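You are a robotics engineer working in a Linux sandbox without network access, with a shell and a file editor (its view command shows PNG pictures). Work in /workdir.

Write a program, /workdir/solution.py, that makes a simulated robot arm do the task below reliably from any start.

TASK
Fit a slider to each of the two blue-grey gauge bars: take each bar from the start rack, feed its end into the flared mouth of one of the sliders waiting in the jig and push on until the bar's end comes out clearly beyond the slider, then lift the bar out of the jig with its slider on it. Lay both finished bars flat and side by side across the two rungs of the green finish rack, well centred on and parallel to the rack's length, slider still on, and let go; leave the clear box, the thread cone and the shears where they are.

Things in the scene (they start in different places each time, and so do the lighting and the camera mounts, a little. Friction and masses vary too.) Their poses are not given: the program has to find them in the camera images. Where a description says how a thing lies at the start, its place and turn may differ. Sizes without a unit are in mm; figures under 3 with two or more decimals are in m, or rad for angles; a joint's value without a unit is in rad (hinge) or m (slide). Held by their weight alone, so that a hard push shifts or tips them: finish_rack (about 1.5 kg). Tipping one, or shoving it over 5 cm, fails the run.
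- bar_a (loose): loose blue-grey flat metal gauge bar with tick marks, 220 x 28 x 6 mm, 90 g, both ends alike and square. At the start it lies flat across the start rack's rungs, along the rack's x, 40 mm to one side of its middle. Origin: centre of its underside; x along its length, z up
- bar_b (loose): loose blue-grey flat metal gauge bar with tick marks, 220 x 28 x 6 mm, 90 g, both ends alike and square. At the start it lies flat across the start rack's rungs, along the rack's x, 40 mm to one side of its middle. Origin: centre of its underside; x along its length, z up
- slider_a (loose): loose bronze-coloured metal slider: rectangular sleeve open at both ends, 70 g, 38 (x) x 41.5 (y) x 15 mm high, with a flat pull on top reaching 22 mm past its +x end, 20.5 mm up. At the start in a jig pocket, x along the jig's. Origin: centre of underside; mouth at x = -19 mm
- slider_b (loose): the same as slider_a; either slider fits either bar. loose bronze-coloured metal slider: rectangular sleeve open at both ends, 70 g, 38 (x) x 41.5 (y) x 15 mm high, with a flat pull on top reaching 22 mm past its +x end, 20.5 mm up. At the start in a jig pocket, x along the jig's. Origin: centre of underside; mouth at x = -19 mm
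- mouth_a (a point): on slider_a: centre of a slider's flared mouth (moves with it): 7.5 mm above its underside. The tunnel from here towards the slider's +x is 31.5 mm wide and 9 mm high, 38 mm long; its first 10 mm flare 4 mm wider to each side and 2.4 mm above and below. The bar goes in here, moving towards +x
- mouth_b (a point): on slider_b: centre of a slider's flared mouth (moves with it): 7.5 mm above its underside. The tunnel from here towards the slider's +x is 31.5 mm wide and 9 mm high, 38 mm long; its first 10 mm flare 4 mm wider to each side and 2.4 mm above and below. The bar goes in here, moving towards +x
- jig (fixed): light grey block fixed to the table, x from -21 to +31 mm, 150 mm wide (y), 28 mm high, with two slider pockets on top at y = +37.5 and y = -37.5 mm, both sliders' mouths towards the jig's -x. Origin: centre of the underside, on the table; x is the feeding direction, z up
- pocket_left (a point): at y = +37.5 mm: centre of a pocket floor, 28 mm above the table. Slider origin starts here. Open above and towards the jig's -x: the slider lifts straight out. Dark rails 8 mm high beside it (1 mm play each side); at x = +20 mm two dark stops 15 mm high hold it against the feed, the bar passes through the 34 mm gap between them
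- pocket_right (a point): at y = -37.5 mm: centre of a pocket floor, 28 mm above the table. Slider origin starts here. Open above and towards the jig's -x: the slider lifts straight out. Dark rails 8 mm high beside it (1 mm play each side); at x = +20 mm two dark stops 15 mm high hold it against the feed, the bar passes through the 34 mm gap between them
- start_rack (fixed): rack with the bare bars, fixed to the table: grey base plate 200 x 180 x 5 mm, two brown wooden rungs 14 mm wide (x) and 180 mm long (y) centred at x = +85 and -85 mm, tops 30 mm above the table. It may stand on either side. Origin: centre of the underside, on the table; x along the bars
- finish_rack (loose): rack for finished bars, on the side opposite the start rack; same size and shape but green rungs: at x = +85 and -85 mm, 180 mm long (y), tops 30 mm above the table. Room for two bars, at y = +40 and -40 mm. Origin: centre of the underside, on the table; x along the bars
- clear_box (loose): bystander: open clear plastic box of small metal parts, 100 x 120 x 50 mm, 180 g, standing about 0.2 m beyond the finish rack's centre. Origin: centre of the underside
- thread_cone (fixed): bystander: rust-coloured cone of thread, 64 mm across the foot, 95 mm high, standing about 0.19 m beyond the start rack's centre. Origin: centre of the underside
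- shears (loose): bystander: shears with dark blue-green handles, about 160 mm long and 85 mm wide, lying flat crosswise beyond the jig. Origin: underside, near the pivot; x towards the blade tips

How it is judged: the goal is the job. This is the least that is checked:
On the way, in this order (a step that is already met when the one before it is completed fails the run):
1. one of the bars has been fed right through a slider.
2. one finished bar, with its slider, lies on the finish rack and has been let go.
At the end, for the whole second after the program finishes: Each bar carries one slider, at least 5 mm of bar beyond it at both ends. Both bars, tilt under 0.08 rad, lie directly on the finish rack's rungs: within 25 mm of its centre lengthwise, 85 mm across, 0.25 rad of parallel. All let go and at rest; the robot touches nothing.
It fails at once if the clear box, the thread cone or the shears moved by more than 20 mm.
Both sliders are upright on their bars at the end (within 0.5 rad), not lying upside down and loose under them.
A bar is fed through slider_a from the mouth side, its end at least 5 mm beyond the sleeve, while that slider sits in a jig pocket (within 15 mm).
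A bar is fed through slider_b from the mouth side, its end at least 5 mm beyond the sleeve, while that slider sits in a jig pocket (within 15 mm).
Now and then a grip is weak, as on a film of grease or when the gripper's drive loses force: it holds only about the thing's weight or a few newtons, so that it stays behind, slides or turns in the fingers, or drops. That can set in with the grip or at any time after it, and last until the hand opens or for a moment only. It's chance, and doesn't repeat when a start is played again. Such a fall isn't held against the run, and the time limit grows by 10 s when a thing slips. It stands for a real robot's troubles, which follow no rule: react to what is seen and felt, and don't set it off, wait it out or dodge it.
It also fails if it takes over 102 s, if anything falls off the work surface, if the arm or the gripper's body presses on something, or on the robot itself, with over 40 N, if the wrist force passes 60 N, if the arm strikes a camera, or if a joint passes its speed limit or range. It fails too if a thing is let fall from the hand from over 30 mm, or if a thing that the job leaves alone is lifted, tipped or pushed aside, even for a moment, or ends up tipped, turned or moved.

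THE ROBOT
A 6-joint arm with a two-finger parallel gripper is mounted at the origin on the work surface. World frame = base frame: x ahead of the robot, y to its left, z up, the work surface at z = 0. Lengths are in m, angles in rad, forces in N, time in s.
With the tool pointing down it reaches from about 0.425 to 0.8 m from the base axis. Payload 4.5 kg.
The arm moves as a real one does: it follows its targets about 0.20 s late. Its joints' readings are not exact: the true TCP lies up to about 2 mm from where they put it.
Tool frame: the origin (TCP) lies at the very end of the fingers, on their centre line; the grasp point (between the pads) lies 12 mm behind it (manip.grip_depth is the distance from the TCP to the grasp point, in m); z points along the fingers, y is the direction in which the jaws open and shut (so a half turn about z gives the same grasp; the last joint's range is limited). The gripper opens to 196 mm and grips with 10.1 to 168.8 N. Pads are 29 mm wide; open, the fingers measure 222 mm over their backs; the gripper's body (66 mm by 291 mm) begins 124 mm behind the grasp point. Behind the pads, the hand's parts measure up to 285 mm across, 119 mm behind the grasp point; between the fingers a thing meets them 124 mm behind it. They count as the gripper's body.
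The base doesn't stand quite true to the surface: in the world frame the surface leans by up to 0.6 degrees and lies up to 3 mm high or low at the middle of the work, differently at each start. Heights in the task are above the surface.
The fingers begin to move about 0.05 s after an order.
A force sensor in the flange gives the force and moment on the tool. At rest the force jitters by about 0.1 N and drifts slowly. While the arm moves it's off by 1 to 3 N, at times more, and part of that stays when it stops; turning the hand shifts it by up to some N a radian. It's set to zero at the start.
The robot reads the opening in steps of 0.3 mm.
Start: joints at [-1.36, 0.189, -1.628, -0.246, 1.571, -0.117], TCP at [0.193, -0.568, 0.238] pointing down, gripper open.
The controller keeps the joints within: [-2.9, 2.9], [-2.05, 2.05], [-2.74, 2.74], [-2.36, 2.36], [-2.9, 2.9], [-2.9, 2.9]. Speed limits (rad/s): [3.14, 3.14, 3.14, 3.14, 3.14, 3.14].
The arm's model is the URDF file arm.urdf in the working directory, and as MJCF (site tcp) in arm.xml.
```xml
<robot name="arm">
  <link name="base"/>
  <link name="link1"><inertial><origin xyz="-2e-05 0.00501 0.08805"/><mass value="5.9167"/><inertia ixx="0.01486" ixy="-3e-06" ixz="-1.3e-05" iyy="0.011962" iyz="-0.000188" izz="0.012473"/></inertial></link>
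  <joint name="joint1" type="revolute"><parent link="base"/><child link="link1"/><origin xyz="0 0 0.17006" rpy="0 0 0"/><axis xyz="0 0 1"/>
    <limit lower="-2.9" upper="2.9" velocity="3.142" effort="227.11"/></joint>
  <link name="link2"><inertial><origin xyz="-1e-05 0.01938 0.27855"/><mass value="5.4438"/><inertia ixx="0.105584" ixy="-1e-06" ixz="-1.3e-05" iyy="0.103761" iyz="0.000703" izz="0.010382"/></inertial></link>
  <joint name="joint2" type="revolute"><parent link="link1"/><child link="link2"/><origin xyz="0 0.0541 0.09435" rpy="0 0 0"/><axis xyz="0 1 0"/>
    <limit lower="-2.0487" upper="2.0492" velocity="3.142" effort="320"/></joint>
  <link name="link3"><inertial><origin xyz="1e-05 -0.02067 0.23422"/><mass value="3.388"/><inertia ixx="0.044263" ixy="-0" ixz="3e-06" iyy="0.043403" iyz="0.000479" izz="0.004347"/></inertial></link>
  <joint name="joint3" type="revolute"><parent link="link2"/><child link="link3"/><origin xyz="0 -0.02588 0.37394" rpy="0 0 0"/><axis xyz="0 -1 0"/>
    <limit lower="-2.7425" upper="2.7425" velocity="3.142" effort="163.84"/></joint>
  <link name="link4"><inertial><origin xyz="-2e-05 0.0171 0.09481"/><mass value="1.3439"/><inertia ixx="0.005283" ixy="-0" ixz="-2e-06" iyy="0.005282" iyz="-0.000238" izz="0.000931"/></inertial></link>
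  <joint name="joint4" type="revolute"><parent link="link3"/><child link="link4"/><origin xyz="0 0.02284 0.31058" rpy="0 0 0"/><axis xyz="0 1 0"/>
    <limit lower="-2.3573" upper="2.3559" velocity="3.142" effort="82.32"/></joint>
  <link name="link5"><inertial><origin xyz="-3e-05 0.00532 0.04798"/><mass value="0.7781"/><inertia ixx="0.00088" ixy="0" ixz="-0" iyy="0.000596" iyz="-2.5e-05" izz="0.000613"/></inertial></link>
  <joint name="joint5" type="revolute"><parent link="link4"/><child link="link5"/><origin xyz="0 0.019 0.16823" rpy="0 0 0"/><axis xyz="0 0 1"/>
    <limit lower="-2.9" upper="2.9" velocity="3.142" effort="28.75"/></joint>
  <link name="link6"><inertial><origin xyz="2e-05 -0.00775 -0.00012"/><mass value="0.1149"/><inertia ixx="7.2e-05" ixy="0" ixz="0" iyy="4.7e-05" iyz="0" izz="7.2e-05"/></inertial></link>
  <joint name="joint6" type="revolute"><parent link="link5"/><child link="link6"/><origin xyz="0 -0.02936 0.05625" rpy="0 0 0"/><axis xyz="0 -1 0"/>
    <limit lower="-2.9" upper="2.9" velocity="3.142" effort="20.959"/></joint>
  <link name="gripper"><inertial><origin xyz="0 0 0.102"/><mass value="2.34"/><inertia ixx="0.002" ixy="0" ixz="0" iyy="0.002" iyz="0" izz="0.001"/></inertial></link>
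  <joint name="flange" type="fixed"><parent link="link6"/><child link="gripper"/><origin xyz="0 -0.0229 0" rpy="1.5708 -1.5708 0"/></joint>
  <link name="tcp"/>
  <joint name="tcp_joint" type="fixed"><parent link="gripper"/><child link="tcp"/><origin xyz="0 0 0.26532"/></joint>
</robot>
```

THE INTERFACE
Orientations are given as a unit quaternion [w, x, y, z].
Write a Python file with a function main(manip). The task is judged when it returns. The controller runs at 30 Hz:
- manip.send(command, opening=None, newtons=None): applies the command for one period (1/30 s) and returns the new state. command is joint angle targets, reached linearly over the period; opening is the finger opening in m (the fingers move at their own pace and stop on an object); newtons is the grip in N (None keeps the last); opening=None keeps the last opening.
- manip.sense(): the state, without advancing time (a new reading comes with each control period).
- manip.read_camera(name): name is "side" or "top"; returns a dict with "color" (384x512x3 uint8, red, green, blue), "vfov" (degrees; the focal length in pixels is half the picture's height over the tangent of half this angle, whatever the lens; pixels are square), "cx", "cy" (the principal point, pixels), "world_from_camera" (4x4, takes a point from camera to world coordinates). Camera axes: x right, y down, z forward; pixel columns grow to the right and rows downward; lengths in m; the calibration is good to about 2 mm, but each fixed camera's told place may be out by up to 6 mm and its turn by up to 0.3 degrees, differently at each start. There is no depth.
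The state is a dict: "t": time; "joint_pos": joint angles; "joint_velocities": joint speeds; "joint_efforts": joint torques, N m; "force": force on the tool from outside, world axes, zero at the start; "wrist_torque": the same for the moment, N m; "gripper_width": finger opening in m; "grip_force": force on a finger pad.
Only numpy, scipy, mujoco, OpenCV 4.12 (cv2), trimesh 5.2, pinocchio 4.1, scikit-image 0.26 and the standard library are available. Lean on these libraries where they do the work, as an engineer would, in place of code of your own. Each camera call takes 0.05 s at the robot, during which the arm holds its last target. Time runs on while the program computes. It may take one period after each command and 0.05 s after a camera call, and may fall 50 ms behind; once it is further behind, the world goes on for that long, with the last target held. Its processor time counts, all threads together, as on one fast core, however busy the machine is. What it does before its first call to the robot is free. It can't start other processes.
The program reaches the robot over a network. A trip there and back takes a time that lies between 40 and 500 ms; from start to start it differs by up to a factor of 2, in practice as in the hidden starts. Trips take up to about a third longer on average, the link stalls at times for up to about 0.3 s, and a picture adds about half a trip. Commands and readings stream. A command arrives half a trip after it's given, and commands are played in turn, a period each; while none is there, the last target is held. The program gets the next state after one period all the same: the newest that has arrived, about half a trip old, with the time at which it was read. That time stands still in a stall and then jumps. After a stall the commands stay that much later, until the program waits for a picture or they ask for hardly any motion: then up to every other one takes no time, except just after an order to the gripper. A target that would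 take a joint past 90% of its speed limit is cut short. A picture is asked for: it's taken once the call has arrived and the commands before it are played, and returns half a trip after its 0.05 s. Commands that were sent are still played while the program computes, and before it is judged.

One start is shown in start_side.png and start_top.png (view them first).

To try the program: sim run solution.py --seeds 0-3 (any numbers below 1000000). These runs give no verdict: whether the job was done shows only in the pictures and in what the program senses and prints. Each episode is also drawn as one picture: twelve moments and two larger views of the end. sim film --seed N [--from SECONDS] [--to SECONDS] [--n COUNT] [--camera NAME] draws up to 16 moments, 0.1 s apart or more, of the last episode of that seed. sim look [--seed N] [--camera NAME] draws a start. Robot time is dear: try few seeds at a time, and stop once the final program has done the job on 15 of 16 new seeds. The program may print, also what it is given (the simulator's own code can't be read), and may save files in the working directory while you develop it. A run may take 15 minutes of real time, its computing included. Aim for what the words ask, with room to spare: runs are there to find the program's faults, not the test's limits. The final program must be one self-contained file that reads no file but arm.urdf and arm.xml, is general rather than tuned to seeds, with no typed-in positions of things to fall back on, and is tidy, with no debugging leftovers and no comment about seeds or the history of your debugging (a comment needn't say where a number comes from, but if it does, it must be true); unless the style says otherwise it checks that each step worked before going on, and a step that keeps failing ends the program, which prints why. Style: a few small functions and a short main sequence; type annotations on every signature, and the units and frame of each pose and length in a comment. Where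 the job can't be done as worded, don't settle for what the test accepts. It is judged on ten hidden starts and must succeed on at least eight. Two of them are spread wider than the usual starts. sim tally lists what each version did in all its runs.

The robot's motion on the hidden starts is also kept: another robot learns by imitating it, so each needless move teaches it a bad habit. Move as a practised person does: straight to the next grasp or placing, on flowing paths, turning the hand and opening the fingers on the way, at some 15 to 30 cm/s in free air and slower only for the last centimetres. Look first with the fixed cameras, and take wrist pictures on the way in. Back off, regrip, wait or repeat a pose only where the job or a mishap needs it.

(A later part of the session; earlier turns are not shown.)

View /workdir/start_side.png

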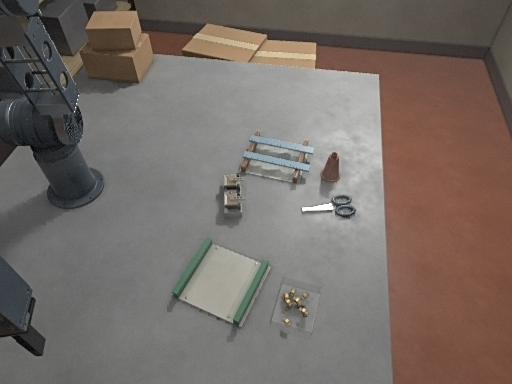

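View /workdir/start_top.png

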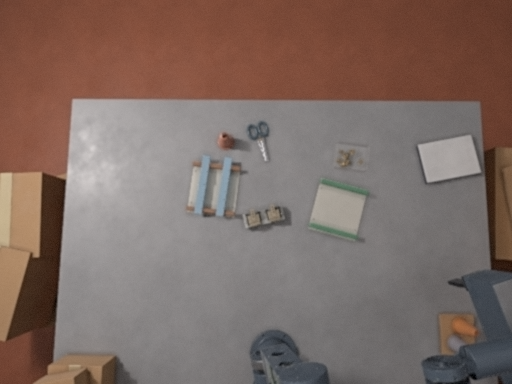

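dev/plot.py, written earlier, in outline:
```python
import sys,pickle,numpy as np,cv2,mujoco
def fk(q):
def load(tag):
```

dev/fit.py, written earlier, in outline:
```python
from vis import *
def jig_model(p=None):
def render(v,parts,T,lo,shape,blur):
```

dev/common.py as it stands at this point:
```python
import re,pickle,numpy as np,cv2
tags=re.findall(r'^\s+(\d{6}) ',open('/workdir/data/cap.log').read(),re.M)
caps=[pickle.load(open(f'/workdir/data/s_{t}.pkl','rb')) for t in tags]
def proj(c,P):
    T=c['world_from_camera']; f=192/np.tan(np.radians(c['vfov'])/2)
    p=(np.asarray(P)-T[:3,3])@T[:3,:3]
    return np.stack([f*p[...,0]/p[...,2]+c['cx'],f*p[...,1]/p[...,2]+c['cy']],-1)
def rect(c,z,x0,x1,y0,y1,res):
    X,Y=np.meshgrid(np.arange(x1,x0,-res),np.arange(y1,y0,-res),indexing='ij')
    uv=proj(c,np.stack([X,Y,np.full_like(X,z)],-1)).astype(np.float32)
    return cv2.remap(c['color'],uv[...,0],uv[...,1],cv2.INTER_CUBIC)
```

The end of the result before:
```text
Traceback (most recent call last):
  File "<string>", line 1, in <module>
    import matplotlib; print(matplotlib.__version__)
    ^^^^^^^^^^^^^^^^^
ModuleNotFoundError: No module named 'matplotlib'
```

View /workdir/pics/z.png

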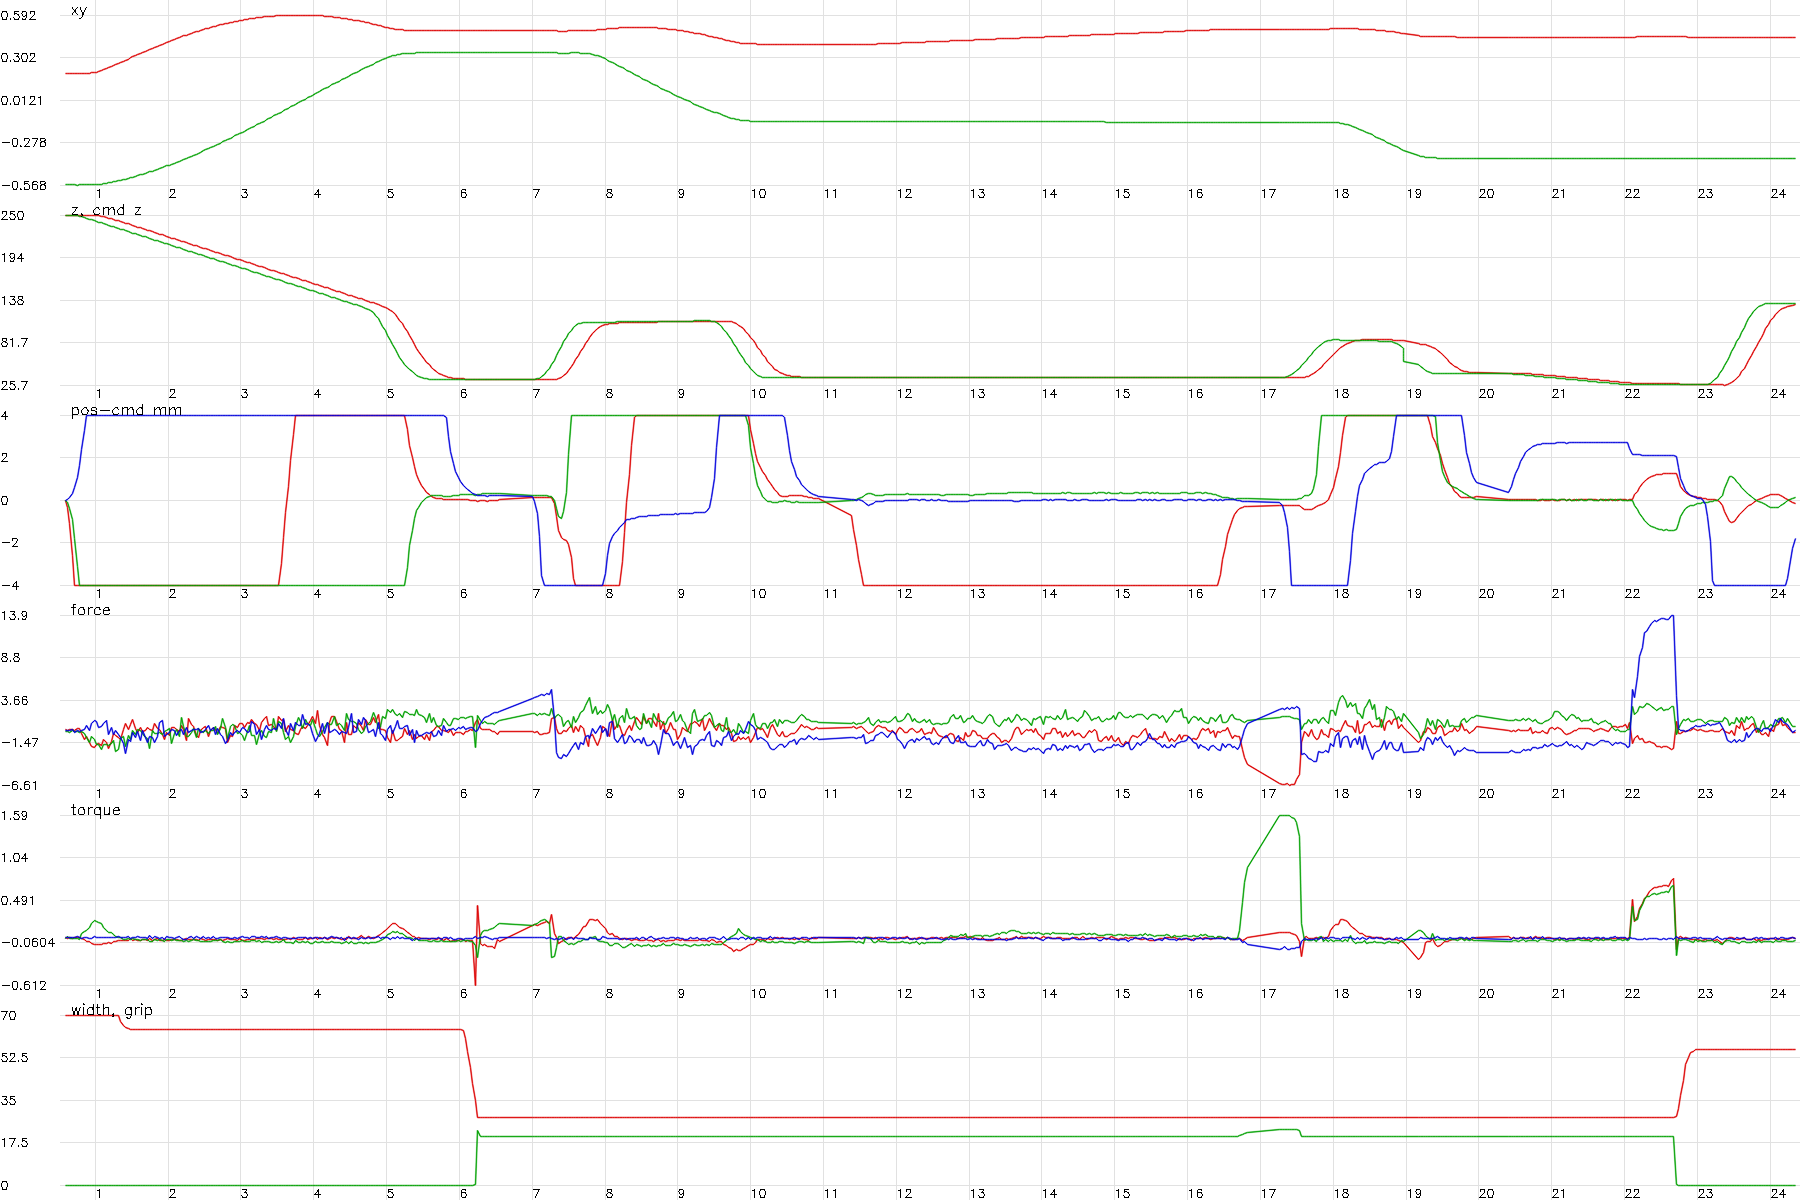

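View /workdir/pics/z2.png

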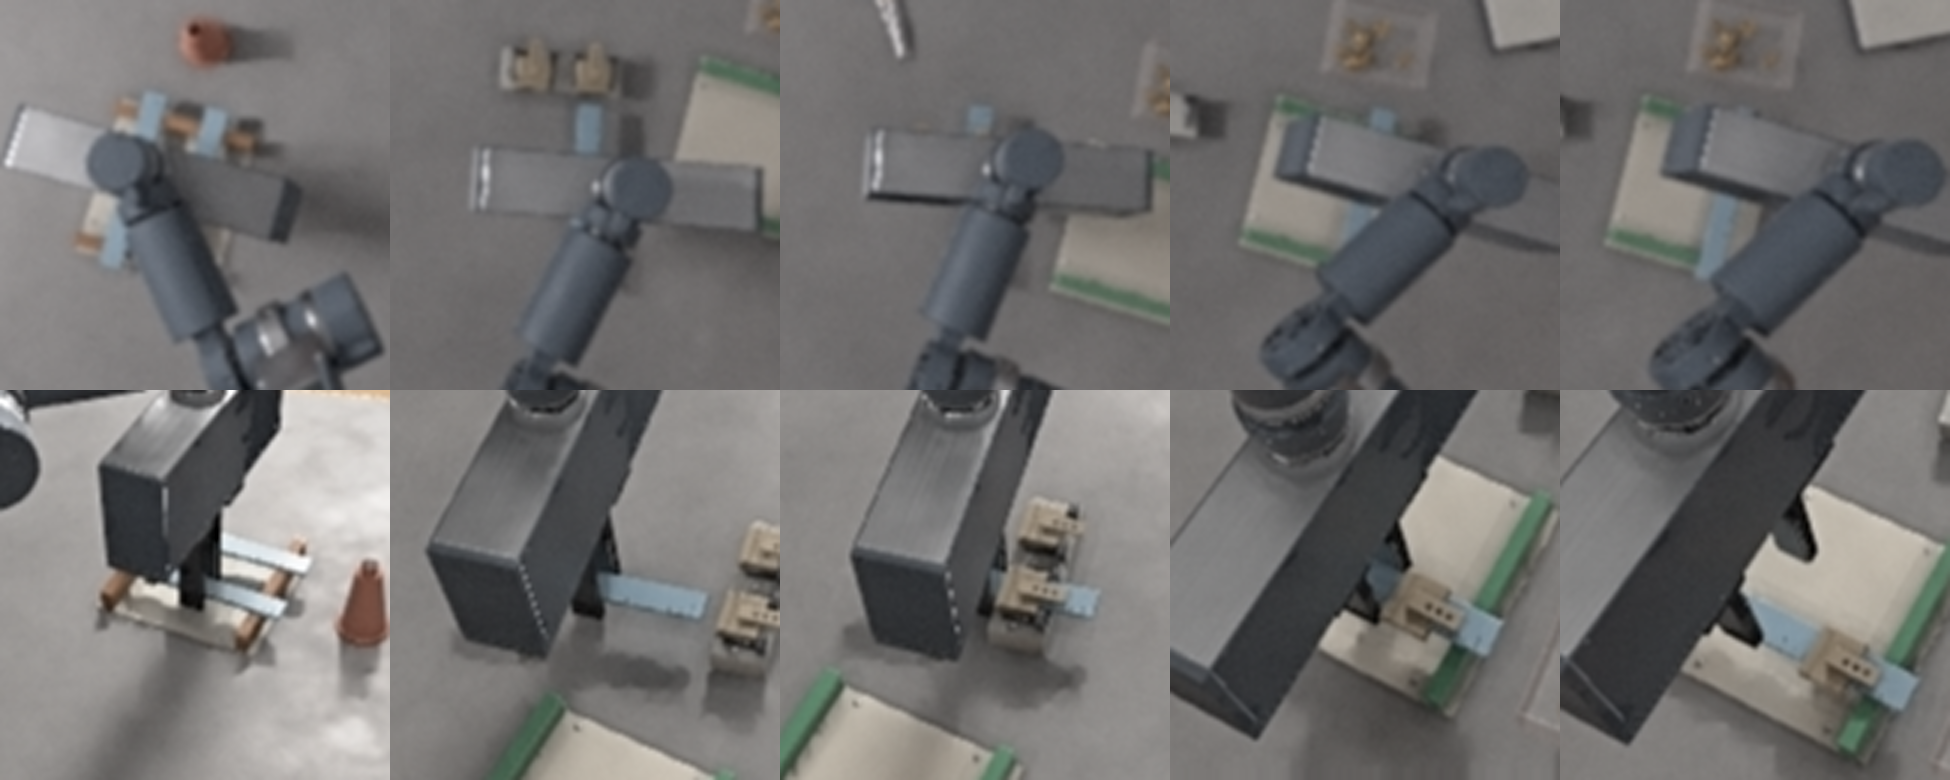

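```bash
cd /workdir/dev; cat > ov.py <<'E'
from plot import *
from fit import *
D,pics=load(sys.argv[1]); T=[]
def tool(q):
    d.qpos[:]=q; mujoco.mj_kinematics(m,d); R=d.site_xmat[0].reshape(3,3); H=np.eye(4); H[:3,:3]=R@np.diag([1,-1,-1]); H[:3,3]=d.site_xpos[0]-R[:,2]*.0115; return H
for k in eval(sys.argv[2]):
    n,i,st,c=pics[k]; v=View(c); H=tool(st['joint_pos']); w=st['gripper_width']*500
    u=v.project(H[:3,3]+[0,0,.09]).astype(int)-80; Z=6
    im=cv2.resize(cv2.getRectSubPix(c['color'],(161,161),(float(u[0]+80),float(u[1]+80))),None,fx=Z,fy=Z,interpolation=cv2.INTER_CUBIC)
    im=(255*(im/255)**.7).astype(np.uint8)
    for b in (box(-33,33,-145.5,145.5,124,230),box(-14.5,14.5,w,w+13,-11.5,119),box(-14.5,14.5,-w-13,-w,-11.5,119),box(-110,110,-14,14,-3,3)):
        uv=((v.project(apply(H,b))-u+.5)*Z-.5).round().astype(np.int32)
        cv2.polylines(im,[uv[:4],uv[4:]]+[uv[[j,j+4]] for j in range(4)],True,(255,0,0),1)
    T.append(im)
cv2.imwrite('../pics/z2.png',np.vstack([np.hstack(T[:2]),np.hstack(T[2:])])[...,::-1])
E
python ov.py 412780 "[3,4,5,7]" 2>/dev/null; python - <<'E'
from plot import *
D,p=load('412780'); np.set_printoptions(precision=4,suppress=True,linewidth=200)
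for i in range(len(D['t'])):
    if 16.2<D['t'][i]<17.6 or 5.2<D['t'][i]<6.4: print(D['t'][i].round(3),D['cmd'][i,:3],D['pos'][i,:3],D['force'][i].round(1),D['wrist_torque'][i].round(2),D['gripper_width'][i],D['log'][i][1])
E
```

View /workdir/pics/z2.png

```text
5.217 [0.4842 0.3333 0.057 ] [0.4897 0.327  0.1064] [-0.7  1.5  0.2] [0.12 0.05 0.  ] 0.06393599999999999 None
5.25 [0.4842 0.3333 0.0528] [0.4885 0.3288 0.1013] [0.2 2.3 0.5] [ 0.11  0.03 -0.01] 0.06393599999999999 None
5.283 [0.4842 0.3333 0.0492] [0.4876 0.3302 0.096 ] [-0.5  2.1  0.6] [ 0.07  0.01 -0.  ] 0.06393599999999999 None
5.317 [0.4842 0.3333 0.046 ] [0.4868 0.3312 0.0904] [-0.1  1.9 -0.6] [ 0.05  0.   -0.01] 0.06393599999999999 None
5.35 [0.4842 0.3333 0.0433] [0.4863 0.3319 0.0848] [-1.1  2.   0.1] [ 0.02 -0.01 -0.03] 0.06393599999999999 None
5.383 [0.4842 0.3333 0.0409] [0.4858 0.3325 0.0793] [-0.5  1.8 -1.5] [ 0.02 -0.03 -0.01] 0.06393599999999999 None
5.417 [0.4842 0.3333 0.0388] [0.4854 0.3328 0.0739] [-1.   2.5 -0.1] [-0.01 -0.01 -0.01] 0.06393599999999999 None
5.442 [0.4842 0.3333 0.037 ] [0.4852 0.333  0.0701] [-0.8  1.9 -0.6] [ 0.01 -0.03 -0.02] 0.06393599999999999 None
5.483 [0.4842 0.3333 0.0356] [0.4849 0.3332 0.0641] [-0.7  1.8 -0.6] [-0.01 -0.03 -0.01] 0.06393599999999999 None
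5.517 [0.4842 0.3333 0.0345] [0.4848 0.3334 0.0597] [-1.2  1.5 -0.3] [-0.01 -0.04 -0.01] 0.06393599999999999 None
5.55 [0.4842 0.3333 0.0338] [0.4846 0.3334 0.0557] [-0.5  0.9 -0.3] [-0.01 -0.04 -0.01] 0.06393599999999999 None
5.583 [0.4842 0.3333 0.0333] [0.4845 0.3335 0.0522] [-1.3  2.1 -0.4] [-0.02 -0.04 -0.01] 0.06393599999999999 None
5.617 [0.4842 0.3333 0.0331] [0.4844 0.3335 0.0489] [-0.1  1.  -0.1] [-0.01 -0.04 -0.  ] 0.06393599999999999 None
5.65 [0.4842 0.3333 0.033 ] [0.4844 0.3336 0.0461] [ 0.   1.5 -0.7] [-0.01 -0.04 -0.  ] 0.06393599999999999 None
5.683 [0.4842 0.3333 0.033 ] [0.4843 0.3335 0.0435] [ 0.4  0.6 -0.7] [-0.02 -0.05 -0.  ] 0.06393599999999999 None
5.717 [0.4842 0.3333 0.033 ] [0.4843 0.3335 0.0414] [ 0.5  0.5 -0. ] [-0.01 -0.04  0.  ] 0.06393599999999999 None
5.75 [0.4842 0.3333 0.033 ] [0.4843 0.3335 0.0396] [-0.1  0.6 -0.6] [-0.01 -0.04 -0.02] 0.06393599999999999 None
5.783 [0.4842 0.3333 0.033 ] [0.4843 0.3335 0.0381] [0.  1.4 0.6] [-0.03 -0.05 -0.  ] 0.06393599999999999 None
5.817 [0.4842 0.3333 0.033 ] [0.4842 0.3335 0.0369] [-0.1  0.9 -0.2] [-0.01 -0.05  0.01] 0.06393599999999999 None
5.85 [0.4842 0.3333 0.033 ] [0.4843 0.3335 0.036 ] [-0.3  0.6  0.1] [-0.02 -0.05 -0.01] 0.06393599999999999 None
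5.883 [0.4842 0.3333 0.033 ] [0.4843 0.3335 0.0353] [0.1 0.6 0.1] [-0.04 -0.04 -0.  ] 0.06393599999999999 None
5.917 [0.4842 0.3333 0.033 ] [0.4843 0.3335 0.0347] [-0.6  1.4  0.2] [-0.04 -0.04 -0.02] 0.06393599999999999 0.0
5.95 [0.4842 0.3333 0.033 ] [0.4843 0.3335 0.0344] [-0.3  1.5  0. ] [-0.04 -0.05 -0.02] 0.06393599999999999 None
5.983 [0.4842 0.3333 0.033 ] [0.4843 0.3336 0.0341] [-0.2  1.3  0.3] [-0.03 -0.04 -0.01] 0.06393599999999999 None
6.017 [0.4842 0.3333 0.033 ] [0.4843 0.3336 0.0339] [-0.3  1.5  0.2] [-0.02 -0.05 -0.01] 0.06393599999999999 None
6.05 [0.4842 0.3333 0.033 ] [0.4843 0.3336 0.0337] [-0.5  1.6  0.4] [-0.02 -0.04 -0.02] 0.06364 None
6.083 [0.4842 0.3333 0.033 ] [0.4843 0.3336 0.0336] [-0.2  1.5  0.1] [-0.05 -0.03 -0.01] 0.060384 None
6.117 [0.4842 0.3333 0.033 ] [0.4843 0.3336 0.0335] [-0.1  1.6  0.3] [-0.03 -0.04 -0.  ] 0.055055999999999994 None
6.15 [0.4842 0.3333 0.033 ] [0.4842 0.3336 0.0334] [0.1 1.7 0.3] [-0.03 -0.05 -0.01] 0.048544 None
6.183 [0.4842 0.3333 0.033 ] [0.4842 0.3336 0.0333] [0.  1.7 0.3] [-0.03 -0.04 -0.  ] 0.041735999999999995 None
6.217 [0.4842 0.3333 0.033 ] [0.4842 0.3336 0.0333] [ 1.  -2.1 -0.1] [-0.61 -0.11  0.02] 0.034631999999999996 None
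6.25 [0.4842 0.3333 0.033 ] [0.4842 0.3336 0.0332] [ 1.3  1.8 -0.1] [ 0.42 -0.25 -0.01] 0.027823999999999998 None
6.283 [0.4842 0.3333 0.033 ] [0.4842 0.3336 0.0332] [0.2 1.1 0.8] [-0.08  0.03  0.01] 0.027823999999999998 None
6.317 [0.4842 0.3333 0.033 ] [0.4842 0.3336 0.0332] [0.1 0.8 1.2] [-0.1   0.08  0.01] 0.027823999999999998 None
6.35 [0.4842 0.3333 0.033 ] [0.4842 0.3336 0.0332] [0.1 1.  1.5] [-0.09  0.1   0.01] 0.027823999999999998 None
6.383 [0.4842 0.3333 0.033 ] [0.4842 0.3336 0.0332] [0.  0.9 1.6] [-0.11  0.1   0.01] 0.027823999999999998 None
16.208 [ 0.4942 -0.1398  0.0355] [ 0.4877 -0.1395  0.0355] [ 0.2  1.2 -1.9] [-0.01  0.03 -0.02] 0.027823999999999998 None
16.25 [ 0.4948 -0.1399  0.0355] [ 0.4885 -0.1395  0.0355] [-0.   1.  -2.1] [ 0.01  0.04 -0.01] 0.027823999999999998 None
16.283 [ 0.4955 -0.1399  0.0355] [ 0.4893 -0.1396  0.0355] [ 0.2  0.9 -2.4] [-0.    0.01 -0.01] 0.027823999999999998 None
16.317 [ 0.4962 -0.14    0.0355] [ 0.49   -0.1396  0.0355] [-0.3  1.5 -2. ] [-0.02  0.01 -0.01] 0.027823999999999998 None
16.35 [ 0.4962 -0.14    0.0355] [ 0.4906 -0.1397  0.0355] [-0.1  1.5 -1.9] [-0.01  0.02 -0.  ] 0.027823999999999998 None
16.383 [ 0.4962 -0.14    0.0355] [ 0.4913 -0.1397  0.0355] [-0.9  1.1 -2.1] [-0.   -0.01 -0.01] 0.027823999999999998 None
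16.417 [ 0.4962 -0.14    0.0355] [ 0.492  -0.1398  0.0355] [-0.2  1.4 -2.3] [ 0.01  0.02 -0.01] 0.027823999999999998 None
16.45 [ 0.4962 -0.14    0.0355] [ 0.4927 -0.1398  0.0355] [-0.3  1.9 -2.4] [-0.    0.01 -0.01] 0.027823999999999998 None
16.483 [ 0.4962 -0.14    0.0355] [ 0.4934 -0.1398  0.0355] [ 0.   1.  -1.7] [-0.    0.   -0.01] 0.027823999999999998 None
16.517 [ 0.4962 -0.14    0.0355] [ 0.4941 -0.1398  0.0355] [ 0.   0.9 -2. ] [-0.01 -0.   -0.02] 0.027823999999999998 None
16.55 [ 0.4962 -0.14    0.0355] [ 0.4946 -0.1398  0.0355] [ 0.3  1.1 -1.7] [0. 0. 0.] 0.027823999999999998 None
16.583 [ 0.4962 -0.14    0.0355] [ 0.495  -0.1399  0.0355] [-0.5  1.7 -1.8] [-0.02 -0.02 -0.01] 0.027823999999999998 None
16.617 [ 0.4962 -0.14    0.0355] [ 0.4953 -0.1399  0.0355] [-1.   1.9 -2.1] [-0.02 -0.01 -0.02] 0.027823999999999998 None
16.65 [ 0.4962 -0.14    0.0355] [ 0.4956 -0.1399  0.0355] [-0.6  1.5 -1.9] [-0.02 -0.   -0.02] 0.027823999999999998 None
16.683 [ 0.4962 -0.14    0.0355] [ 0.4957 -0.1399  0.0355] [-0.7  1.3 -2.3] [-0.   -0.01 -0.02] 0.027823999999999998 None
16.717 [ 0.4962 -0.14    0.0355] [ 0.4959 -0.1399  0.0355] [-0.7  1.3 -1.9] [-0.01  0.1  -0.01] 0.027823999999999998 None
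16.75 [ 0.4962 -0.14    0.0355] [ 0.4959 -0.1399  0.0354] [-2.3  1.1 -0.7] [-0.03  0.46 -0.05] 0.027823999999999998 None
16.783 [ 0.4962 -0.14    0.0355] [ 0.4959 -0.1399  0.0354] [-3.3  1.   0.1] [-0.02  0.71 -0.05] 0.027823999999999998 None
16.817 [ 0.4962 -0.14    0.0355] [ 0.496  -0.1399  0.0354] [-4.1  1.1  0.8] [ 0.    0.91 -0.08] 0.027823999999999998 None
17.267 [ 0.4962 -0.14    0.0355] [ 0.496  -0.1399  0.0354] [-6.5  1.5  2.5] [ 0.07  1.59 -0.15] 0.027823999999999998 None
17.3 [ 0.4962 -0.14    0.0357] [ 0.496  -0.1399  0.0354] [-6.6  1.7  2.6] [ 0.06  1.59 -0.14] 0.027823999999999998 None
17.333 [ 0.4962 -0.14    0.036 ] [ 0.496  -0.1399  0.0354] [-6.6  1.7  2.5] [ 0.07  1.59 -0.12] 0.027823999999999998 None
17.367 [ 0.4962 -0.14    0.0367] [ 0.496  -0.1399  0.0354] [-6.5  1.7  2.7] [ 0.06  1.58 -0.15] 0.027823999999999998 None
17.4 [ 0.4962 -0.14    0.0378] [ 0.496  -0.1399  0.0354] [-6.6  1.7  2.5] [ 0.07  1.59 -0.15] 0.027823999999999998 None
17.433 [ 0.4962 -0.14    0.0395] [ 0.496  -0.1399  0.0354] [-6.6  1.5  2.7] [ 0.06  1.56 -0.14] 0.027823999999999998 None
17.467 [ 0.4962 -0.14    0.0417] [ 0.496  -0.1399  0.0354] [-6.6  1.4  2.6] [ 0.04  1.56 -0.14] 0.027823999999999998 None
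17.5 [ 0.4962 -0.14    0.0444] [ 0.496  -0.1399  0.0354] [-5.9  1.4  2.9] [ 0.03  1.5  -0.13] 0.027823999999999998 None
17.533 [ 0.4962 -0.14    0.0475] [ 0.496  -0.1399  0.0354] [-5.3  1.3  2.6] [-0.04  1.31 -0.12] 0.027823999999999998 None
17.567 [ 0.4962 -0.14    0.051 ] [ 0.4959 -0.1399  0.0354] [-1.4  0.1 -2.9] [-0.24  0.19 -0.05] 0.027823999999999998 None
```

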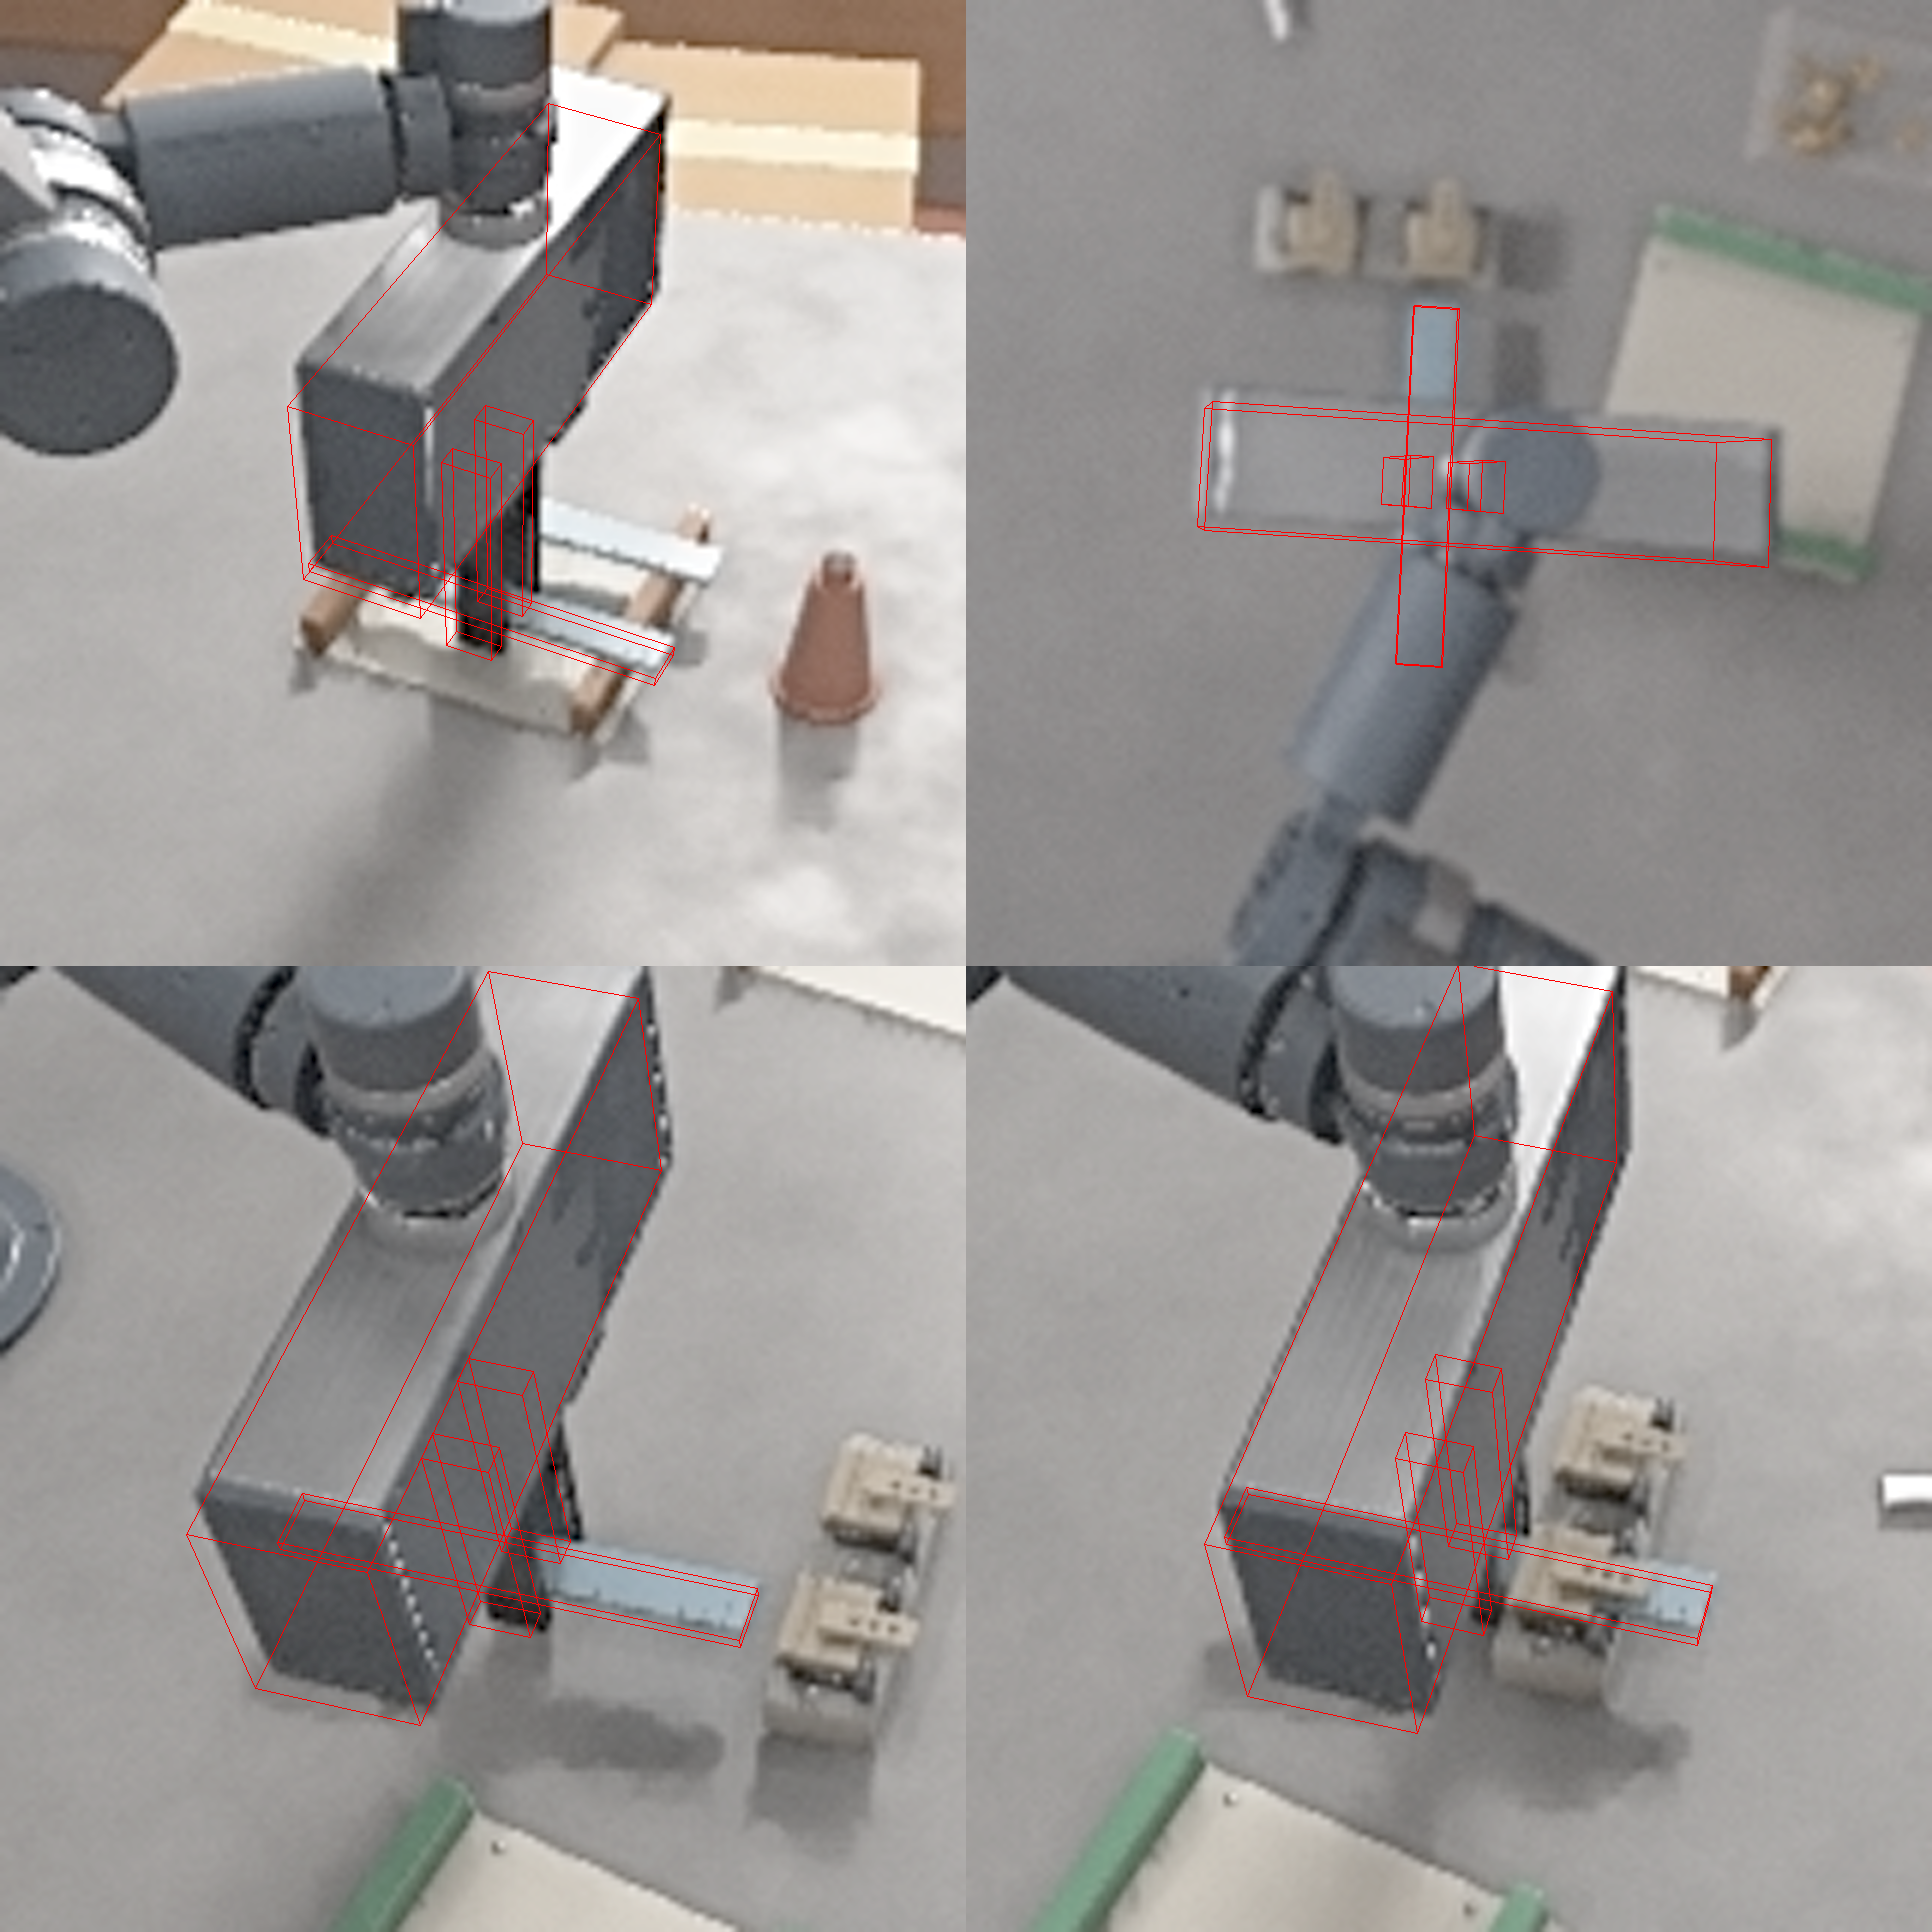

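```bash
cd /workdir; cat > solution.py <<'E'
"""Feed two gauge bars through the sliders in the jig and lay them on the finish rack.

Units are m, rad, N and s unless a comment says otherwise.

A pose is [x, y, z, yaw, pitch]; positive pitch lowers the +x end. Poses are in the
scene frame: the world frame as the two cameras see it, with the surface at z = 0. It
is some millimetres off the arm's own frame; the difference is measured by looking at
the hand in front of the jig.
A bar's frame: origin at its centre, x towards the end that goes through the slider.
The hand's frame: origin at the grasp point, y across the jaws, z up the fingers.
"""
from collections import deque
from dataclasses import dataclass, field
from typing import Any, Callable, NamedTuple, Sequence

import cv2
import mujoco
import numpy as np
from scipy.spatial.transform import Rotation

Array = np.ndarray
Part = tuple[Array, int]  # a prism's corners (bottom face, then top face) and its material

PERIOD = 1 / 30
BAR_HALF = 0.110  # half a bar's length
SLEEVE_HALF = 0.019  # half a slider's length
ON_RUNGS = 0.033  # height of a bar's centre on a rack
IN_TUNNEL = 0.0362  # height of a bar's centre when fed, just above the tunnel's middle
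POCKETS = (0.0375, -0.0375)  # y in the jig's frame
SLOTS = (0.040, -0.040)  # y in the finish rack's frame
RUNG_INSIDE = 0.078  # x of a rung's inner face in its rack's frame
GRASP_AT = 0.004  # x of the grasp point in the bar's frame
SLIDER_AHEAD = 0.042  # grasp point to slider's centre after feeding: the fingers clear the jig
STANDOFF = 0.016  # bar's end to mouth before feeding
FLANGE_LEVER = 0.254  # grasp point to force sensor
GRIP_FORCE = 20.0  # low enough that a blocked bar slips before the wrist is overloaded
ELBOW_LIMIT = -2.66  # joint 3, short of the end of its range
FAST, MEDIUM, SLOW, CREEP = 0.27, 0.15, 0.07, 0.012  # hand speeds, m/s
MAX_MISHAPS = 5


class Mishap(Exception):
    """A step did not work; a fresh look and another try may mend it."""


class GiveUp(Exception):
    """The job cannot go on."""


@dataclass
class Bar:
    pose: Array  # scene frame
    slider: float | None = None  # x of its slider's centre in the bar's frame


# ---------------------------------------------------------------- geometry

def turn(pose: Array) -> Array:
    """The 3x3 rotation of a pose."""
    return Rotation.from_euler("ZY", pose[3:5]).as_matrix()


def place(pose: Array, points: Any) -> Array:
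    """Points given in the frame of a pose, in that pose's parent frame."""
    return np.asarray(points) @ turn(pose).T + pose[:3]


def local(pose: Array, points: Array) -> Array:
    """The inverse of place."""
    return (points - pose[:3]) @ turn(pose)


def moved(pose: Array, x: float = 0, y: float = 0, z: float = 0, pitch: float = 0) -> Array:
    """A pose shifted along its own axes, then pitched."""
    return np.r_[place(pose, [x, y, z]), pose[3], pose[4] + pitch]


def raised(pose: Array, height: float) -> Array:
    """A pose shifted straight up."""
    return pose + [0, 0, height, 0, 0]


def hand_for(bar: Array, grip: Array) -> Array:
    """The hand's pose that puts the held bar at a pose; grip: the hand's pose in the bar's frame."""
    return moved(bar, *grip[:3], grip[4])


def bar_for(hand: Array, grip: Array) -> Array:
    """The inverse of hand_for."""
    return moved(moved(hand, pitch=-grip[4]), *-grip[:3])


# ---------------------------------------------------------------- shapes, listed far to near

def box(x0: float, x1: float, y0: float, y1: float, z0: float, z1: float) -> Array:
    """Corners, in m, of a box whose bounds are in mm."""
    outline = ((x0, y0), (x1, y0), (x1, y1), (x0, y1))
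    return np.array([(x, y, z) for z in (z0, z1) for x, y in outline]) / 1000


def posed(pose: Array, parts: list[Part]) -> list[Part]:
    """Parts given in the frame of a pose, in that pose's parent frame."""
    rotation = turn(pose)
    return [(corners @ rotation.T + pose[:3], material) for corners, material in parts]


STEEL, BRONZE, DARK, GREY, WRIST = range(5)
BAR_SHAPE = [(box(-110, 110, -14, 14, -3, 3), STEEL)]
SLIDER_SHAPE = [(box(-19, 19, -20.75, 20.75, -7.5, 7.5), BRONZE),  # origin: centre of the tunnel
                (box(-2, 41, -7, 7, 10.5, 13), BRONZE)]
RUNGS_SHAPE = [(box(x - 7, x + 7, -90, 90, 5, 30), GREY) for x in (-85, 85)]
JIG_SHAPE = [(box(-21, 31, -75, 75, 0, 28), GREY)] + [
    part for y in POCKETS for part in posed(np.array([0, y, 0.0355, 0, 0]), [
        (box(-10, 19, 21.75, 26, -7.5, 0.5), DARK), (box(20, 27, 17, 27, -7.5, 7.5), DARK),
        *SLIDER_SHAPE,
        (box(-10, 19, -26, -21.75, -7.5, 0.5), DARK), (box(20, 27, -27, -17, -7.5, 7.5), DARK)])]
FAR_FINGER = [(box(-14.5, 14.5, 14, 27, -11.5, 124), DARK)]
NEAR_HAND = [(box(-14.5, 14.5, -27, -14, -11.5, 124), DARK),
             (box(-33, 33, -143, 143, 124, 243), GREY),
             (np.array([(0.034 * np.cos(a), 0.034 * np.sin(a), z) for z in (0.243, 0.335)
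                        for a in np.arange(12) * np.pi / 6]), WRIST)]


def bar_shape(pose: Array, slider: float | None) -> list[Part]:
    """A bar in the scene frame; slider: x of the slider hanging on it, in the bar's frame."""
    hanging = [] if slider is None else posed(moved(pose, x=slider, z=-0.0015), SLIDER_SHAPE)
    return posed(pose, BAR_SHAPE) + hanging


# ---------------------------------------------------------------- vision

PLAN_CELL = 0.004  # the plan is a grid of scene x, y over the arm's reach
PLAN = np.stack(np.meshgrid(np.arange(0.15, 0.98, PLAN_CELL), np.arange(-0.66, 0.66, PLAN_CELL),
                            indexing="ij"), axis=-1)
BLUR = 1.7  # of the cameras' colour, pixels


class View:
    """One picture, as brightness and colour channels measured against the grey table."""

    def __init__(self, picture: dict, shift: Array) -> None:
        """shift: correction to the camera's told place, scene frame."""
        rgb = picture["color"].astype(np.float32) + 1
        self.rotation = picture["world_from_camera"][:3, :3]
        self.origin = picture["world_from_camera"][:3, 3] + shift
        self.focal = rgb.shape[0] / 2 / np.tan(np.radians(picture["vfov"]) / 2)
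        self.centre = np.array([picture["cx"], picture["cy"]])
        table = self.plan(rgb, 0.0)[::4, ::4].reshape(-1, 3)
        level = table.mean(axis=1, keepdims=True)
        red, green, blue = cv2.split(rgb / (np.median(table / level, axis=0) * np.median(level)))
        self.bright = cv2.GaussianBlur((red + green + blue) / 3, (0, 0), BLUR)
        self.warm = red - blue
        self.blue = np.maximum(-self.warm, 0)
        self.green = np.maximum(green - np.maximum(red, blue), 0)

    def project(self, points: Array) -> Array:
        """Pixel (column, row) of scene points."""
        ahead = (points - self.origin) @ self.rotation
        return self.focal * ahead[..., :2] / ahead[..., 2:] + self.centre

    def sample(self, channel: Array, points: Array) -> Array:
        """A channel's values at a 2-D array of scene points."""
        return cv2.remap(channel, self.project(points).astype(np.float32), None,
                         cv2.INTER_LINEAR, borderMode=cv2.BORDER_REPLICATE)

    def plan(self, channel: Array, height: float) -> Array:
        """A channel over the plan, true to scale at one height."""
        return self.sample(channel, np.dstack([PLAN, np.full(PLAN.shape[:2], height)]))


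class Patch(NamedTuple):
    """A piece of a picture for a shape to be fitted to."""
    view: View
    channel: Array
    window: Array  # scene points whose outline bounds the piece
    backdrop: Array | None = None  # the same channel without the shape, if there is such a picture


def footprint(parts: list[Part], pose: Array, corner: Array, size: tuple[int, int]) -> Array:
    """Plan cells covered by parts at a pose; corner: scene x, y of the first cell."""
    cells = np.zeros(size, np.uint8)
    for corners, _ in posed(pose, parts):
        outline = (corners[:, 1::-1] - corner[::-1]) / PLAN_CELL * 16
        cv2.fillConvexPoly(cells, cv2.convexHull(outline.astype(np.int32)), 1, shift=4)
    return cells


def search(plan: Array, parts: list[Part]) -> tuple[Array, float]:
    """The pose, facing away from the robot, where parts stand out most in a plan, and by how much."""
    half = int(max(np.abs(corners[:, :2]).max() for corners, _ in parts) * 1.2 / PLAN_CELL) + 5
    best, contrast = np.zeros(5), -np.inf
    for yaw in np.arange(-1.5, 1.6, 0.1):
        inside = footprint(parts, np.array([0, 0, 0, yaw, 0]), np.full(2, -half * PLAN_CELL),
                           (2 * half + 1, 2 * half + 1))
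        around = cv2.dilate(inside, np.ones((9, 9))) - inside
        kernel = (inside / inside.sum() - around / around.sum()).astype(np.float32)
        _, peak, _, (column, row) = cv2.minMaxLoc(cv2.matchTemplate(plan, kernel, cv2.TM_CCORR))
        if peak > contrast:
            best, contrast = np.r_[PLAN[row + half, column + half], 0, yaw, 0], peak
    return best, contrast


def render(view: View, parts: list[Part], rect: Sequence[int]) -> Array:
    """Share of each pixel of a rectangle covered by the sides and by the top of each material."""
    left, top, width, height = rect
    fine = 5
    labels = np.zeros((height * fine, width * fine), np.uint8)
    for corners, material in parts:
        outline = np.int32(((view.project(corners) - [left, top] + 0.5) * fine - 0.5) * 16)
        cv2.fillConvexPoly(labels, cv2.convexHull(outline), 2 * material + 1, shift=4)
        cv2.fillConvexPoly(labels, outline[len(outline) // 2:], 2 * material + 2, shift=4)
    faces = sorted({2 * material + face for _, material in parts for face in (1, 2)})
    shares = [cv2.resize(cv2.compare(labels, face, cv2.CMP_EQ), (width, height),
                         interpolation=cv2.INTER_AREA) for face in faces]
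    return np.dstack([cv2.GaussianBlur(share / np.float32(255), (0, 0), BLUR) for share in shares])


def compare(patch: Patch, shapes: list[list[Part]]) -> tuple[Array, Array, float]:
    """Weighted slopes and residuals of a patch against shapes[0], and the share of it explained.

    The other shapes each have one parameter nudged. Each face's colour is fitted freely.
    """
    mask = np.zeros(patch.channel.shape, np.uint8)
    cv2.fillConvexPoly(mask, cv2.convexHull(np.int32(patch.view.project(patch.window))), 1)
    if not mask.any():
        return np.zeros((0, len(shapes) - 1)), np.zeros(0), 0.0
    left, top, width, height = cv2.boundingRect(mask)
    rect = (left - 4, top - 4, width + 8, height + 8)
    rows, columns = np.nonzero(mask)
    seen = patch.channel[rows, columns]
    backdrop = np.zeros_like(seen) if patch.backdrop is None else patch.backdrop[rows, columns]
    terms = []
    for shape in shapes:
        shares = render(patch.view, shape, rect)[rows - rect[1], columns - rect[0]]
        terms.append(np.c_[shares, backdrop * (1 - shares.sum(axis=1)), np.ones(len(seen))])
    weights = np.ones(len(seen))
    for _ in range(3):
        weighted = terms[0] * weights[:, None]
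        solver = np.linalg.solve(weighted.T @ weighted + 1e-3 * np.eye(weighted.shape[1]), weighted.T)
        colours = solver @ (seen * weights)
        residuals = seen - terms[0] @ colours
        noise = residuals.std() + 1e-3
        weights = 1 / np.sqrt(1 + (residuals / (2 * noise)) ** 2)
    slopes = np.stack([(nudged - terms[0]) @ colours for nudged in terms[1:]], axis=1) * weights[:, None]
    slopes -= weighted @ (solver @ slopes)
    noise *= 3.5 * BLUR  # neighbouring pixels do not err independently
    return slopes / noise, residuals * weights / noise, 1 - residuals.var() / (seen.var() + 1e-6)


def fit(patches: list[Patch], shape: Callable[[Array], list[Part]], spread: Sequence[float],
        rounds: int = 6) -> tuple[Array, list[float]]:
    """Gauss-Newton fit of a shape's parameters, each expected within its spread of zero.

    Also returns the share of each patch that the shape explains.
    """
    nudge = np.array(spread) / 6
    steps = np.zeros(len(spread))
    for _ in range(rounds):
        shapes = [shape((steps + one) * nudge) for one in np.eye(len(steps) + 1, len(steps), -1)]
        slopes, residuals, explained = zip(*(compare(patch, shapes) for patch in patches))
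        change = np.linalg.lstsq(np.vstack([*slopes, np.eye(len(steps)) / 6]),
                                 np.concatenate([*residuals, -steps / 6]), rcond=None)[0]
        steps += change
        if np.abs(change).max() < 0.15:
            break
    return steps * nudge, list(explained)


def fit_flat(patch: Patch, parts: list[Part], pose: Array) -> tuple[Array, float]:
    """Refine x, y and yaw of the pose of parts; also returns the share of the patch explained."""
    def adjusted(p: Array) -> Array:
        return pose + [p[0], p[1], 0, p[2], 0]
    found, explained = fit([patch], lambda p: posed(adjusted(p), parts), [0.008, 0.008, 0.1], 10)
    return adjusted(found), explained[0]
E
cat > dev/t1.py <<'E'
import sys,time; sys.path.insert(0,'/workdir')
from solution import *
from common import caps
import glob
np.set_printoptions(precision=4,suppress=True,linewidth=200)
for c in caps:
    t0=time.time(); t=View(c['top'],np.zeros(3)); s=View(c['side'],np.zeros(3)); t1=time.time()
    hue=t.plan(t.warm/t.bright,.043)
    br=np.interp(hue,[.08,.17,.27,.4],[0,1,1,0]).astype(np.float32)
    j,sc=search(br,[p for p in JIG_SHAPE if p[1]==BRONZE]); t2=time.time()
    br[np.linalg.norm(PLAN-j[:2],axis=-1)<.08]=0
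    _,sc2=search(br,[p for p in JIG_SHAPE if p[1]==BRONZE])
    w=place(j,box(-35,55,-80,80,28,48)); t3=time.time()
    a,ea=fit_flat(Patch(t,t.warm,w),JIG_SHAPE,j); t4=time.time()
    b,eb=fit_flat(Patch(s,s.warm,place(a,box(-40,60,-90,90,28,48))),JIG_SHAPE,a)
    r,rs=search(t.plan(t.green,.03),RUNGS_SHAPE); r2,er=fit_flat(Patch(t,t.green,place(r,box(-110,110,-110,110,30,30))),RUNGS_SHAPE,r)
    bb,bs=search(t.plan(t.blue,.036),BAR_SHAPE)
    print(np.array([t1-t0,t2-t1,t4-t3]).round(2),round(sc,2),round(sc2,2),a[[0,1,3]],(b-a)[[0,1,3]]*1e3,round(ea,3),round(eb,3),round(rs,3),r2[[0,1,3]],round(er,2),round(bs,2))
E
cd dev; OMP_NUM_THREADS=1 python t1.py
```

```text
[0.03 0.04 0.02] 0.8 0.36 [0.5515 0.1007 0.5275] [-8.7408  0.1572  9.8629] 0.993 0.972 0.096 [ 0.4845 -0.1653  0.1327] 0.98 0.18
[0.03 0.04 0.03] 0.7 0.4 [ 0.6473 -0.0577  0.0758] [  6.7989 -14.7175 -14.9292] 0.989 0.991 0.104 [ 0.5564  0.4154 -0.0534] 0.96 0.2
[0.02 0.04 0.03] 0.78 0.36 [ 0.5411 -0.1052 -0.0532] [-0.6569  1.06    5.3265] 0.991 0.983 0.102 [ 0.4531 -0.3491 -0.2686] 0.98 0.21
[0.03 0.06 0.02] 0.81 0.39 [0.5019 0.0721 0.0494] [ 4.0612 -2.5133 -5.5978] 0.994 0.985 0.124 [ 0.4288  0.3562 -0.2028] 0.98 0.15
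[0.02 0.03 0.03] 0.81 0.38 [ 0.6747 -0.0833  0.1296] [2.2492 0.4421 0.9652] 0.991 0.988 0.105 [ 0.4892 -0.3406 -0.1992] 0.98 0.16
[0.02 0.05 0.04] 0.8 0.38 [ 0.5863 -0.121   0.1622] [ 1.1694 -1.1128  3.3238] 0.992 0.989 0.122 [ 0.5569  0.2614 -0.2758] 0.97 0.18
[0.04 0.07 0.04] 0.73 0.39 [ 0.5348  0.0313 -0.1086] [  1.9931   8.4855 -14.8541] 0.989 0.979 0.082 [ 0.4395 -0.241  -0.0973] 0.97 0.18
[0.02 0.06 0.04] 0.79 0.37 [ 0.6271 -0.0164  0.2138] [-3.5149  4.2671  5.385 ] 0.994 0.978 0.121 [0.499  0.2871 0.1987] 0.98 0.17
[0.03 0.06 0.03] 0.8 0.38 [ 0.6072 -0.0735 -0.2484] [-2.2072 -4.517   0.9983] 0.993 0.986 0.109 [ 0.5509 -0.2915 -0.0798] 0.98 0.17
[0.03 0.05 0.03] 0.7 0.37 [ 0.5492  0.0233 -0.0816] [-10.6022  -0.3462  -1.2339] 0.979 0.974 0.096 [0.5985 0.35   0.2525] 0.97 0.2
[0.03 0.04 0.05] 0.77 0.4 [ 0.6203  0.0784 -0.2453] [-3.3891 10.6497 13.0958] 0.991 0.978 0.104 [ 0.4512 -0.2611  0.2035] 0.98 0.17
[0.02 0.06 0.05] 0.76 0.35 [ 0.5038 -0.0943  0.3269] [  8.0283   0.909  -12.3441] 0.986 0.984 0.085 [ 0.4312 -0.2999 -0.2199] 0.98 0.19
```

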